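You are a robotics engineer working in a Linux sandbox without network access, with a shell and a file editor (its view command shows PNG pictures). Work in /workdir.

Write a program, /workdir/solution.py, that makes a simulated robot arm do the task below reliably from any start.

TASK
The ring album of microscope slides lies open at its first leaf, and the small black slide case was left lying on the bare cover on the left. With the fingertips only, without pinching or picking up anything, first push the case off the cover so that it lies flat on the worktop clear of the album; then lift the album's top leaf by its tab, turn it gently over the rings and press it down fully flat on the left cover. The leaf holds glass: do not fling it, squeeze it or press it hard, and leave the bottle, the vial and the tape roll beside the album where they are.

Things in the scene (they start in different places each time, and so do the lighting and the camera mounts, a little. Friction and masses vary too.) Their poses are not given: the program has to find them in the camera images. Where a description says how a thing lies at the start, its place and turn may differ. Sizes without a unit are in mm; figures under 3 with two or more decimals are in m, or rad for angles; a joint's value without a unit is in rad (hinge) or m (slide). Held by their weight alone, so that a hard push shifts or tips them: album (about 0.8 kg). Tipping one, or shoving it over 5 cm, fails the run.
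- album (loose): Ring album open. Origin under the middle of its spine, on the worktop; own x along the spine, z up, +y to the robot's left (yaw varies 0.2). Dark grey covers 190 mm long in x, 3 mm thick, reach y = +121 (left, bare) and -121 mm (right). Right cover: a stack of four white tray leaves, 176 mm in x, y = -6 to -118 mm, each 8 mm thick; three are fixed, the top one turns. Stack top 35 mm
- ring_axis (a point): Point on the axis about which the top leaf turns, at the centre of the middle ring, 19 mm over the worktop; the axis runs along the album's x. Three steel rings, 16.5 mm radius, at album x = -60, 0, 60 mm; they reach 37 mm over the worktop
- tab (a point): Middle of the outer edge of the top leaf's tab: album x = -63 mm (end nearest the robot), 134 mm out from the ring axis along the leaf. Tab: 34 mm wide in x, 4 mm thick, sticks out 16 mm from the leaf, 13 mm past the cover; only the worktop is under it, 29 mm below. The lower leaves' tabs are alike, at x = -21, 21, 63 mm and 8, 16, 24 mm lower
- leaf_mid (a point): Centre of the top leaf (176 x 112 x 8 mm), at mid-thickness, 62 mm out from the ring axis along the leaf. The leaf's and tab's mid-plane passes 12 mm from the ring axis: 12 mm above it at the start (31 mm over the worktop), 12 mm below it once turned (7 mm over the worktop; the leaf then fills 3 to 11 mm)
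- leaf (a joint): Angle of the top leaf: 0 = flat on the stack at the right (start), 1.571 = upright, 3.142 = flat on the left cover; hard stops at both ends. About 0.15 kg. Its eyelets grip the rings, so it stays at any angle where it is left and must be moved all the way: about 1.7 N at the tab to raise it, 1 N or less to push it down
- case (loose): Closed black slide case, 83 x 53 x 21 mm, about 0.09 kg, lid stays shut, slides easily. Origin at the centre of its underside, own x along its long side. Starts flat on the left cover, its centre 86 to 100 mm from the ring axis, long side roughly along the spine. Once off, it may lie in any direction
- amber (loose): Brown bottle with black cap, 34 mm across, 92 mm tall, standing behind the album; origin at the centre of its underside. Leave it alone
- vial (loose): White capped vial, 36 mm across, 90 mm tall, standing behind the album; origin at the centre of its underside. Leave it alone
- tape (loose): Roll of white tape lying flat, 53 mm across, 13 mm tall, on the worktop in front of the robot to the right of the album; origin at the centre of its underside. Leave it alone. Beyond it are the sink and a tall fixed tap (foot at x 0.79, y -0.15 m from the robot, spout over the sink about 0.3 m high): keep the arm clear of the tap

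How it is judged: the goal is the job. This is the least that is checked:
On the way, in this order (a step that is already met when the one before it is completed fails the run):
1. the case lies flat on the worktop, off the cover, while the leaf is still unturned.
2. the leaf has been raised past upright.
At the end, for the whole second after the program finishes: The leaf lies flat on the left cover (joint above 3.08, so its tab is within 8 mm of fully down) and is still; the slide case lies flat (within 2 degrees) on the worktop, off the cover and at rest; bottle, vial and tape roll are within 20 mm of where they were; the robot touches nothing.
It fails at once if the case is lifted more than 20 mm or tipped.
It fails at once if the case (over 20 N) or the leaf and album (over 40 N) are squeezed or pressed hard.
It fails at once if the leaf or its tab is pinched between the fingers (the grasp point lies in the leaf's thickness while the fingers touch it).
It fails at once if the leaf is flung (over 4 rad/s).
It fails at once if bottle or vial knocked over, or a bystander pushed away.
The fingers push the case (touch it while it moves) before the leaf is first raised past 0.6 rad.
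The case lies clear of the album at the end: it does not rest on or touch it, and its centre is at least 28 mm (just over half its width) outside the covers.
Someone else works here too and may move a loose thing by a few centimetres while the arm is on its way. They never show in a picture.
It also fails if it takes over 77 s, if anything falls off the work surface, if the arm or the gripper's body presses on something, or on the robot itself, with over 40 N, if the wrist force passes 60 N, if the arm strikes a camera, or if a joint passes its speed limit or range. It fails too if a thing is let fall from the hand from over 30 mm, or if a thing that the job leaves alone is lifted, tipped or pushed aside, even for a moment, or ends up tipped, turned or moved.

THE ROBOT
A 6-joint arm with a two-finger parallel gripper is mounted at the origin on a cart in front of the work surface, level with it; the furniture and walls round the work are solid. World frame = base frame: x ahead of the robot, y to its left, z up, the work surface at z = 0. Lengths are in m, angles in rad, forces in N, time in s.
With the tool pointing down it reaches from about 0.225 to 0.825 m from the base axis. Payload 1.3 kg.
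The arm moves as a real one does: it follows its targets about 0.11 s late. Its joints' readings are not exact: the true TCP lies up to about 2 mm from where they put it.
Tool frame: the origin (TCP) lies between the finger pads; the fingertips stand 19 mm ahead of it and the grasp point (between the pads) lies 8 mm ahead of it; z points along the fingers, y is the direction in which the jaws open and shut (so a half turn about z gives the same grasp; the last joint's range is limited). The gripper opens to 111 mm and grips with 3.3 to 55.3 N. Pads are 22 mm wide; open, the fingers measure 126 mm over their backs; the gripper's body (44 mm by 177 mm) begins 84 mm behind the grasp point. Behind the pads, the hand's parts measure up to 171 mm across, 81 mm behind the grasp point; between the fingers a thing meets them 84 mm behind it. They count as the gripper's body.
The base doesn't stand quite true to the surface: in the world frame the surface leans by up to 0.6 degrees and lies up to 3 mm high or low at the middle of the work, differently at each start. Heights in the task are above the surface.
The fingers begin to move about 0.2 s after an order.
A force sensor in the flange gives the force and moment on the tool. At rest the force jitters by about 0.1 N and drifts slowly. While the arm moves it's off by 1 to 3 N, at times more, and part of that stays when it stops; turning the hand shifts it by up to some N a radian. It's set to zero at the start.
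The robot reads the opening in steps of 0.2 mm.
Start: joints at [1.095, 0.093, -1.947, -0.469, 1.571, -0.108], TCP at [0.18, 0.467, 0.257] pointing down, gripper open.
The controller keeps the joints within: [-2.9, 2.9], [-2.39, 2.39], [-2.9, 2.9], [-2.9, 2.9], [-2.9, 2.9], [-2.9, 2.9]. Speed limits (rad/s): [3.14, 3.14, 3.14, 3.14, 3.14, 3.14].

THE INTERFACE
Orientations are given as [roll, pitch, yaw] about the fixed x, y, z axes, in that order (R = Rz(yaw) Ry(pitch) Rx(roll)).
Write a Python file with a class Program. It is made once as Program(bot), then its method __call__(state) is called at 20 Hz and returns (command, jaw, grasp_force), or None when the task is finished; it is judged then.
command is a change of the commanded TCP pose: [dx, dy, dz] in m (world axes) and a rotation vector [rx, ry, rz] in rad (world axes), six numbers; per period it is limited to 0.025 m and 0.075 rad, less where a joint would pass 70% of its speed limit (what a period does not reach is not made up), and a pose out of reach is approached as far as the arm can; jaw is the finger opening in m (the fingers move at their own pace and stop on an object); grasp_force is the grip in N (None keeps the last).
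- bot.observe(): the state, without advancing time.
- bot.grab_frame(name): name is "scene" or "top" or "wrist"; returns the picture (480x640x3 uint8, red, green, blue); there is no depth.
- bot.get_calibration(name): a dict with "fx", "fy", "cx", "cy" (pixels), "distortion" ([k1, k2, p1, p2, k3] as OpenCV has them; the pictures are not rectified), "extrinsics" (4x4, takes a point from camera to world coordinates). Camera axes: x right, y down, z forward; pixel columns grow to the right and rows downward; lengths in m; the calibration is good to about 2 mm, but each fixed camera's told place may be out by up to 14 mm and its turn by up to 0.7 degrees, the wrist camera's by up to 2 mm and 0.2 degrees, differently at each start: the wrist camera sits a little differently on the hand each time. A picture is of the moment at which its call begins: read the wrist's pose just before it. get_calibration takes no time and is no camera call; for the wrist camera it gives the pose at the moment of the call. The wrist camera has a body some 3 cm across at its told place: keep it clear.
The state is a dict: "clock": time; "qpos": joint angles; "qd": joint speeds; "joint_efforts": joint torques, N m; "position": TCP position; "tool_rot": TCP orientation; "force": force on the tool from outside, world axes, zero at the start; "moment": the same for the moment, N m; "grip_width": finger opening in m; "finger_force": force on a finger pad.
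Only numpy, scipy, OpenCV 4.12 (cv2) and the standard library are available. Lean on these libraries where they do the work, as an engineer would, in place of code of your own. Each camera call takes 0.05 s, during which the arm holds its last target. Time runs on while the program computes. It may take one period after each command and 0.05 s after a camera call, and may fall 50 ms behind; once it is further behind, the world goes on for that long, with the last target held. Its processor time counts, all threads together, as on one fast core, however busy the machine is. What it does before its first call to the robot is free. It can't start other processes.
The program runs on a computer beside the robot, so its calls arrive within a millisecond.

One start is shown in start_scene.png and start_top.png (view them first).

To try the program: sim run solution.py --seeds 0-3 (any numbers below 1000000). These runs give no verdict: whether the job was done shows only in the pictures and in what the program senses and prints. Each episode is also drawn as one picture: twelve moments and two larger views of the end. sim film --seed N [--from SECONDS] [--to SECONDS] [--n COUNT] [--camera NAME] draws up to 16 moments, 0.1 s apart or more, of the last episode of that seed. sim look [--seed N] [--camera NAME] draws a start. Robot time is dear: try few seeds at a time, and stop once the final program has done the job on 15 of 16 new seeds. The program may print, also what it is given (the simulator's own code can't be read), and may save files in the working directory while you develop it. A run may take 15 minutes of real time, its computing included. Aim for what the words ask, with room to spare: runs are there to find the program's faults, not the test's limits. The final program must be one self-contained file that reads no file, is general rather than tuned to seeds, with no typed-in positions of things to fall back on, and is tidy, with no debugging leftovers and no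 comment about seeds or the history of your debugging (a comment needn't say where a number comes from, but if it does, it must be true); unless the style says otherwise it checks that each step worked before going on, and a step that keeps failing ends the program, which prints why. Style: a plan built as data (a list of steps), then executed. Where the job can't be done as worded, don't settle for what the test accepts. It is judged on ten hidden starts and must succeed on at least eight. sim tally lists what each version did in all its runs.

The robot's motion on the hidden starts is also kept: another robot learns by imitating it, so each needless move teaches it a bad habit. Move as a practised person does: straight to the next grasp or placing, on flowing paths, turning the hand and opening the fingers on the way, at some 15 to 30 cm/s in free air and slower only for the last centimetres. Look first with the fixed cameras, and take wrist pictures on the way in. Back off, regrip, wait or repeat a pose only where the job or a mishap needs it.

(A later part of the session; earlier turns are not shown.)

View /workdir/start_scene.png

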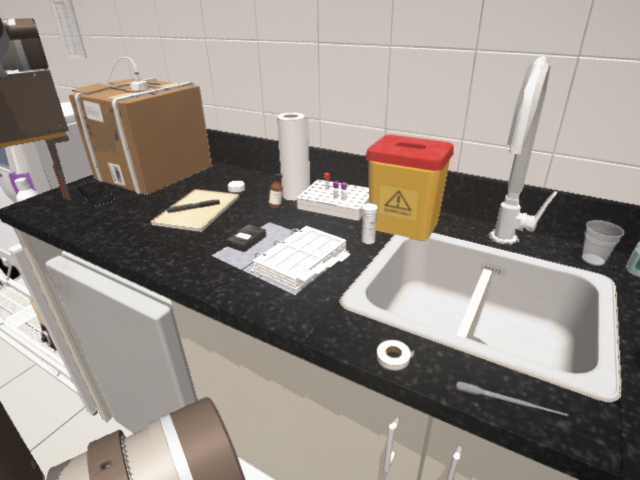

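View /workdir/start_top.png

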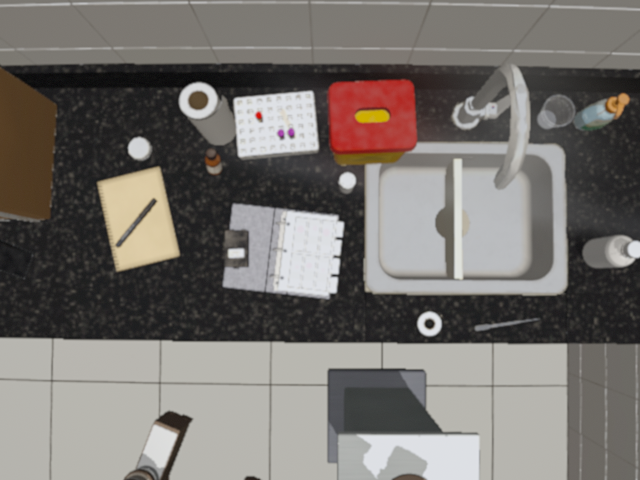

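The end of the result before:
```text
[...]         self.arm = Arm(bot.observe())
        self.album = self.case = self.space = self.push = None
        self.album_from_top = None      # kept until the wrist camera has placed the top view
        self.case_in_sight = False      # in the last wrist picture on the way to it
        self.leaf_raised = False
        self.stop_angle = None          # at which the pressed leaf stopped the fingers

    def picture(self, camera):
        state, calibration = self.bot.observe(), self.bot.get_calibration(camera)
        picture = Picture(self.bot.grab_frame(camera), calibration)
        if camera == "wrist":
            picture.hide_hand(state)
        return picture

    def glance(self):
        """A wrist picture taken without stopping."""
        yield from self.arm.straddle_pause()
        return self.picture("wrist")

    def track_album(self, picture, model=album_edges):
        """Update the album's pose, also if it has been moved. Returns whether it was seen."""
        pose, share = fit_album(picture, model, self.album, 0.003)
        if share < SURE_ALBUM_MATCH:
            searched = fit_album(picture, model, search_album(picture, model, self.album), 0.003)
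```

```bash
cd /workdir; sim run solution.py --seeds 2000-2007
```

```text
seed 2000: ran (12.75 s)
  peaks (forces smoothed over 0.04 s; joint_speed as a share of its limit): {'wrist_N': 8.86, 'joint_speed': 0.31}
  printed:
    Done: the case is off the cover and the leaf is turned.
seed 2001: ran (13.18 s, 0.08 s of it while the program computed)
  peaks (forces smoothed over 0.04 s; joint_speed as a share of its limit): {'wrist_N': 7.06, 'joint_speed': 0.33}
  printed:
    Done: the case is off the cover and the leaf is turned.
seed 2002: ran (12.92 s, 0.07 s of it while the program computed)
  peaks (forces smoothed over 0.04 s; joint_speed as a share of its limit): {'wrist_N': 7.68, 'joint_speed': 0.33}
  printed:
    Done: the case is off the cover and the leaf is turned.
seed 2003: ran (12.75 s, 0.1 s of it while the program computed)
  peaks (forces smoothed over 0.04 s; joint_speed as a share of its limit): {'wrist_N': 7.8, 'joint_speed': 0.26}
  printed:
    Done: the case is off the cover and the leaf is turned.
seed 2004: ran (13.3 s, 0.1 s of it while the program computed)
  peaks (forces smoothed over 0.04 s; joint_speed as a share of its limit): {'wrist_N': 7.81, 'joint_speed': 0.34}
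  printed:
    Done: the case is off the cover and the leaf is turned.
seed 2005: ran (12.72 s, 0.07 s of it while the program computed)
  peaks (forces smoothed over 0.04 s; joint_speed as a share of its limit): {'wrist_N': 9.15, 'joint_speed': 0.32}
  printed:
    Done: the case is off the cover and the leaf is turned.
seed 2006: ran (12.91 s, 0.11 s of it while the program computed)
  peaks (forces smoothed over 0.04 s; joint_speed as a share of its limit): {'wrist_N': 8.72, 'joint_speed': 0.34}
  printed:
    Done: the case is off the cover and the leaf is turned.
seed 2007: ran (12.56 s, 0.06 s of it while the program computed)
  peaks (forces smoothed over 0.04 s; joint_speed as a share of its limit): {'wrist_N': 8.29, 'joint_speed': 0.35}
  printed:
    Done: the case is off the cover and the leaf is turned.
seed 2000 drawn, picture: /workdir/pics/film_32_2000.png
seed 2001 drawn, picture: /workdir/pics/film_32_2001.png
seed 2002 drawn, picture: /workdir/pics/film_32_2002.png
seed 2003 drawn, picture: /workdir/pics/film_32_2003.png
seed 2004 drawn, picture: /workdir/pics/film_32_2004.png
seed 2005 drawn, picture: /workdir/pics/film_32_2005.png
seed 2006 drawn, picture: /workdir/pics/film_32_2006.png
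seed 2007 drawn, picture: /workdir/pics/film_32_2007.png
8 run
```

```bash
cd /workdir; sim run solution.py --seeds 2008-2015; cat > dev/ends.py <<'E'
import cv2,glob,numpy as np,subprocess,sys
for b,seeds in enumerate((range(2000,2008),range(2008,2016))):
    out=[]
    for s in seeds:
        f=cv2.imread(sorted(glob.glob('pics/film_*_%d.png'%s))[-1])
        p=subprocess.run(['sim','look','--seed',str(s),'--camera','top'],capture_output=True,text=True).stdout.split()[-1]
        t0=cv2.resize(cv2.imread(p),(600,450)); w=f[675:,:600]; t1=f[675:,600:]
        c=lambda t:t[90:350,90:440]
        v=np.hstack([c(t0),c(t1),cv2.resize(w[:380,60:560],(260*500//380,260))]); cv2.putText(v,str(s),(5,250),0,.7,(0,255,255),2); out.append(v)
    cv2.imwrite('pics/ends%d.png'%b,np.vstack([np.hstack(out[k:k+2]) for k in range(0,8,2)]))
E
python3 dev/ends.py
```

View /workdir/pics/ends0.png

View /workdir/pics/ends1.png

```text
seed 2008: ran (14.52 s, 0.12 s of it while the program computed)
  peaks (forces smoothed over 0.04 s; joint_speed as a share of its limit): {'wrist_N': 7.64, 'joint_speed': 0.43}
  printed:
    Done: the case is off the cover and the leaf is turned.
seed 2009: ran (14.32 s, 0.07 s of it while the program computed)
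  peaks (forces smoothed over 0.04 s; joint_speed as a share of its limit): {'wrist_N': 8.94, 'joint_speed': 0.42}
  printed:
    Done: the case is off the cover and the leaf is turned.
seed 2010: ran (12.92 s, 0.07 s of it while the program computed)
  peaks (forces smoothed over 0.04 s; joint_speed as a share of its limit): {'wrist_N': 9.52, 'joint_speed': 0.34}
  printed:
    Done: the case is off the cover and the leaf is turned.
seed 2011: ran (14.95 s, 0.05 s of it while the program computed)
  peaks (forces smoothed over 0.04 s; joint_speed as a share of its limit): {'wrist_N': 8.16, 'joint_speed': 0.43}
  printed:
    Done: the case is off the cover and the leaf is turned.
seed 2012: ran (14.62 s, 0.12 s of it while the program computed)
  peaks (forces smoothed over 0.04 s; joint_speed as a share of its limit): {'wrist_N': 8.41, 'joint_speed': 0.42}
  printed:
    Done: the case is off the cover and the leaf is turned.
seed 2013: ran (12.75 s)
  peaks (forces smoothed over 0.04 s; joint_speed as a share of its limit): {'wrist_N': 8.47, 'joint_speed': 0.33}
  printed:
    Done: the case is off the cover and the leaf is turned.
seed 2014: ran (12.73 s, 0.08 s of it while the program computed)
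  peaks (forces smoothed over 0.04 s; joint_speed as a share of its limit): {'wrist_N': 8.27, 'joint_speed': 0.31}
  printed:
    Done: the case is off the cover and the leaf is turned.
seed 2015: ran (12.99 s, 0.09 s of it while the program computed)
  peaks (forces smoothed over 0.04 s; joint_speed as a share of its limit): {'wrist_N': 6.16, 'joint_speed': 0.3}
  printed:
    Done: the case is off the cover and the leaf is turned.
seed 2008 drawn, picture: /workdir/pics/film_40_2008.png
seed 2009 drawn, picture: /workdir/pics/film_40_2009.png
seed 2010 drawn, picture: /workdir/pics/film_40_2010.png
seed 2011 drawn, picture: /workdir/pics/film_40_2011.png
seed 2012 drawn, picture: /workdir/pics/film_40_2012.png
seed 2013 drawn, picture: /workdir/pics/film_40_2013.png
seed 2014 drawn, picture: /workdir/pics/film_40_2014.png
seed 2015 drawn, picture: /workdir/pics/film_40_2015.png
8 run
```

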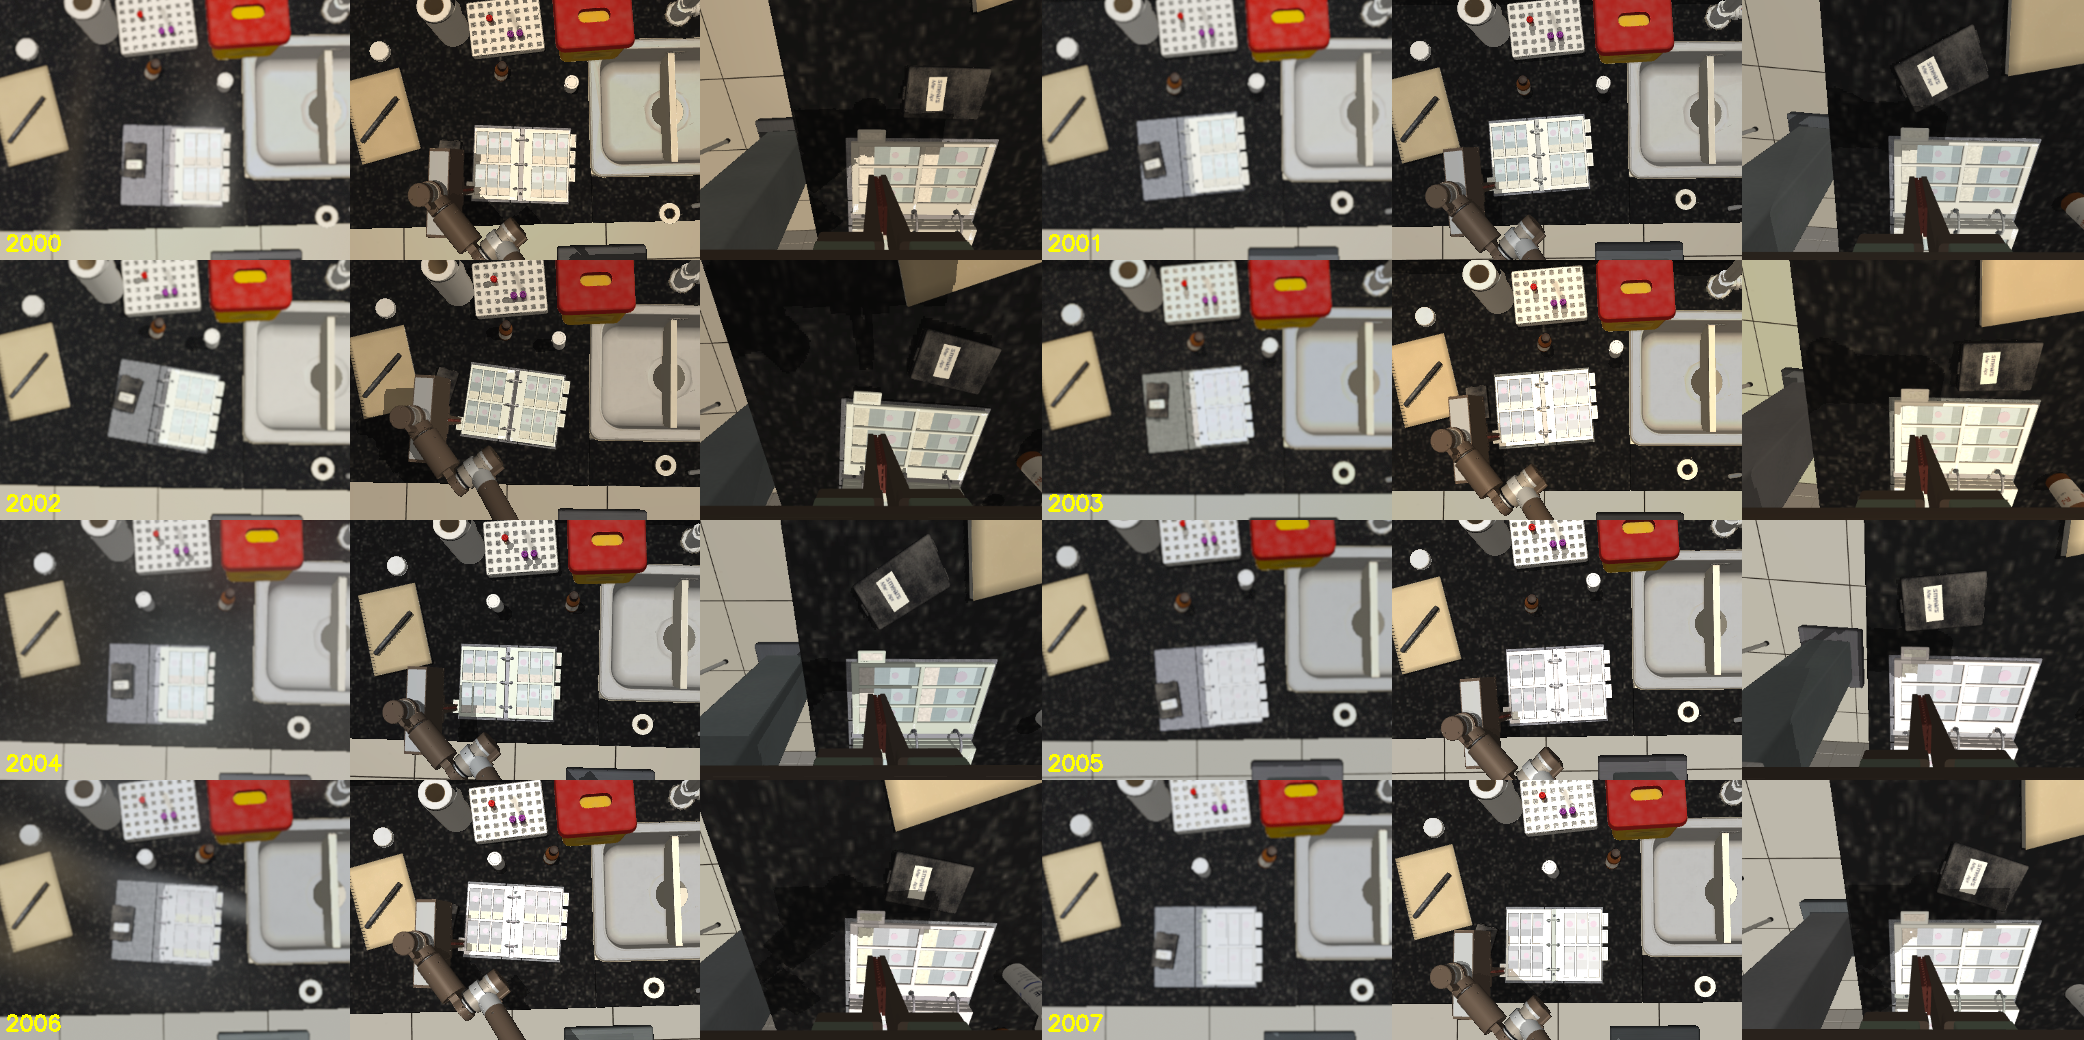

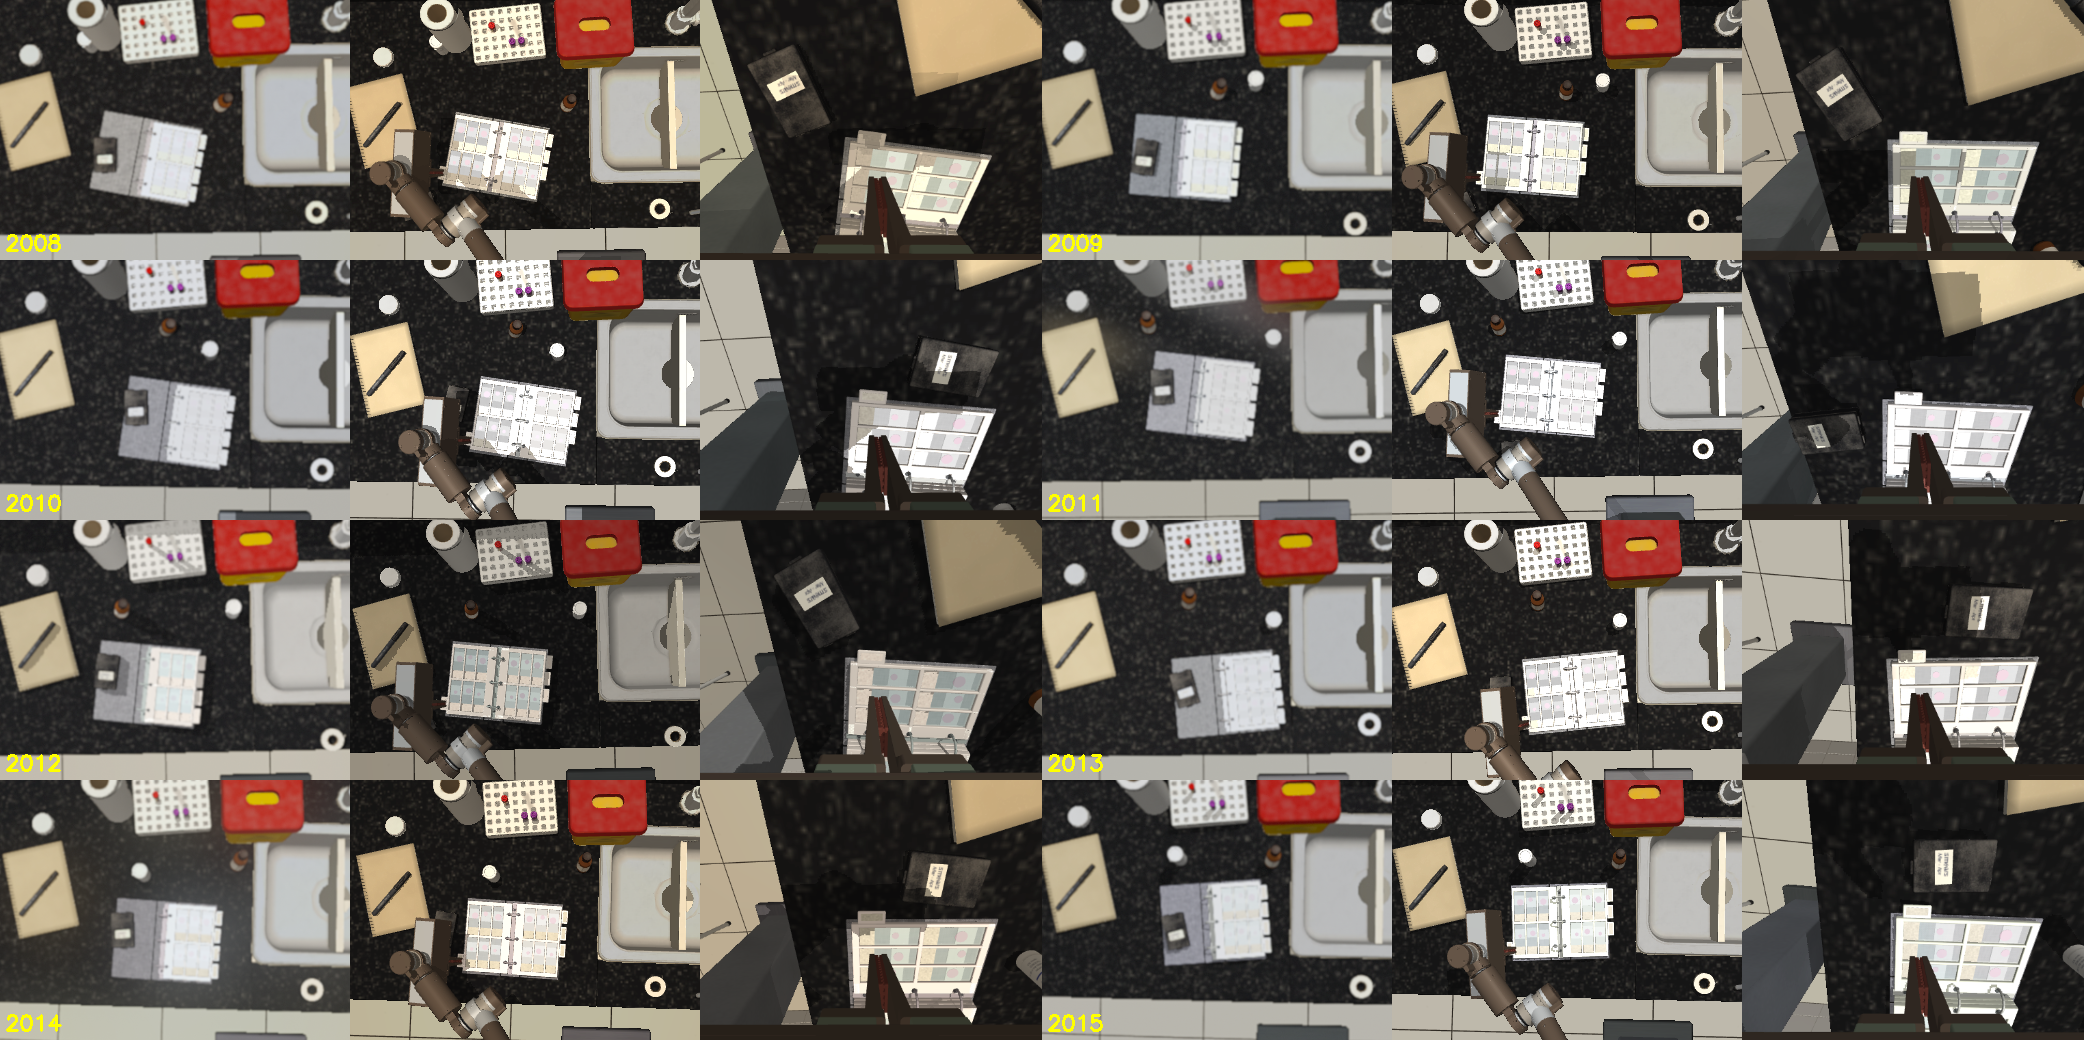

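```bash
cd /workdir; sim tally; grep -n -i -E "seed|debug|open\(|pickle" solution.py; wc -l solution.py
```

```text
version 1, dev/cap.py: 2 runs, on seeds 0-1; peak wrist force 2 N, highest fall 0 mm, largest shift of a thing to be left alone 6 mm
version 2, dev/explore.py: 1 runs, on seeds 12; peak wrist force 3 N, highest fall 0 mm, largest shift of a thing to be left alone 6 mm
version 3, dev/run.py: 1 runs, on seeds 1; peak wrist force 5 N, highest fall 0 mm, largest shift of a thing to be left alone 6 mm
version 4, dev/run.py: 3 runs, on seeds 12,25,36; peak wrist force 9 N, highest fall 0 mm, largest shift of a thing to be left alone 6 mm
version 5, dev/run.py: 3 runs, on seeds 0,25,36; peak wrist force 9 N, highest fall 0 mm, largest shift of a thing to be left alone 6 mm
version 6, dev/run.py: 6 runs, on seeds 100-105; peak wrist force 9 N, highest fall 0 mm, largest shift of a thing to be left alone 6 mm
version 7, dev/run.py: 6 runs, on seeds 100-102,106-108; peak wrist force 9 N, highest fall 0 mm, largest shift of a thing to be left alone 6 mm
version 8, dev/runa.py: 1 runs, on seeds 109; peak wrist force 11 N, highest fall 0 mm, largest shift of a thing to be left alone 6 mm
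version 9, dev/runb.py: 1 runs, on seeds 110; peak wrist force 8 N, highest fall 0 mm, largest shift of a thing to be left alone 6 mm
version 10, solution.py as it stands: 16 runs, on seeds 2000-2015; peak wrist force 10 N, highest fall 0 mm, largest shift of a thing to be left alone 6 mm
883 solution.py
```

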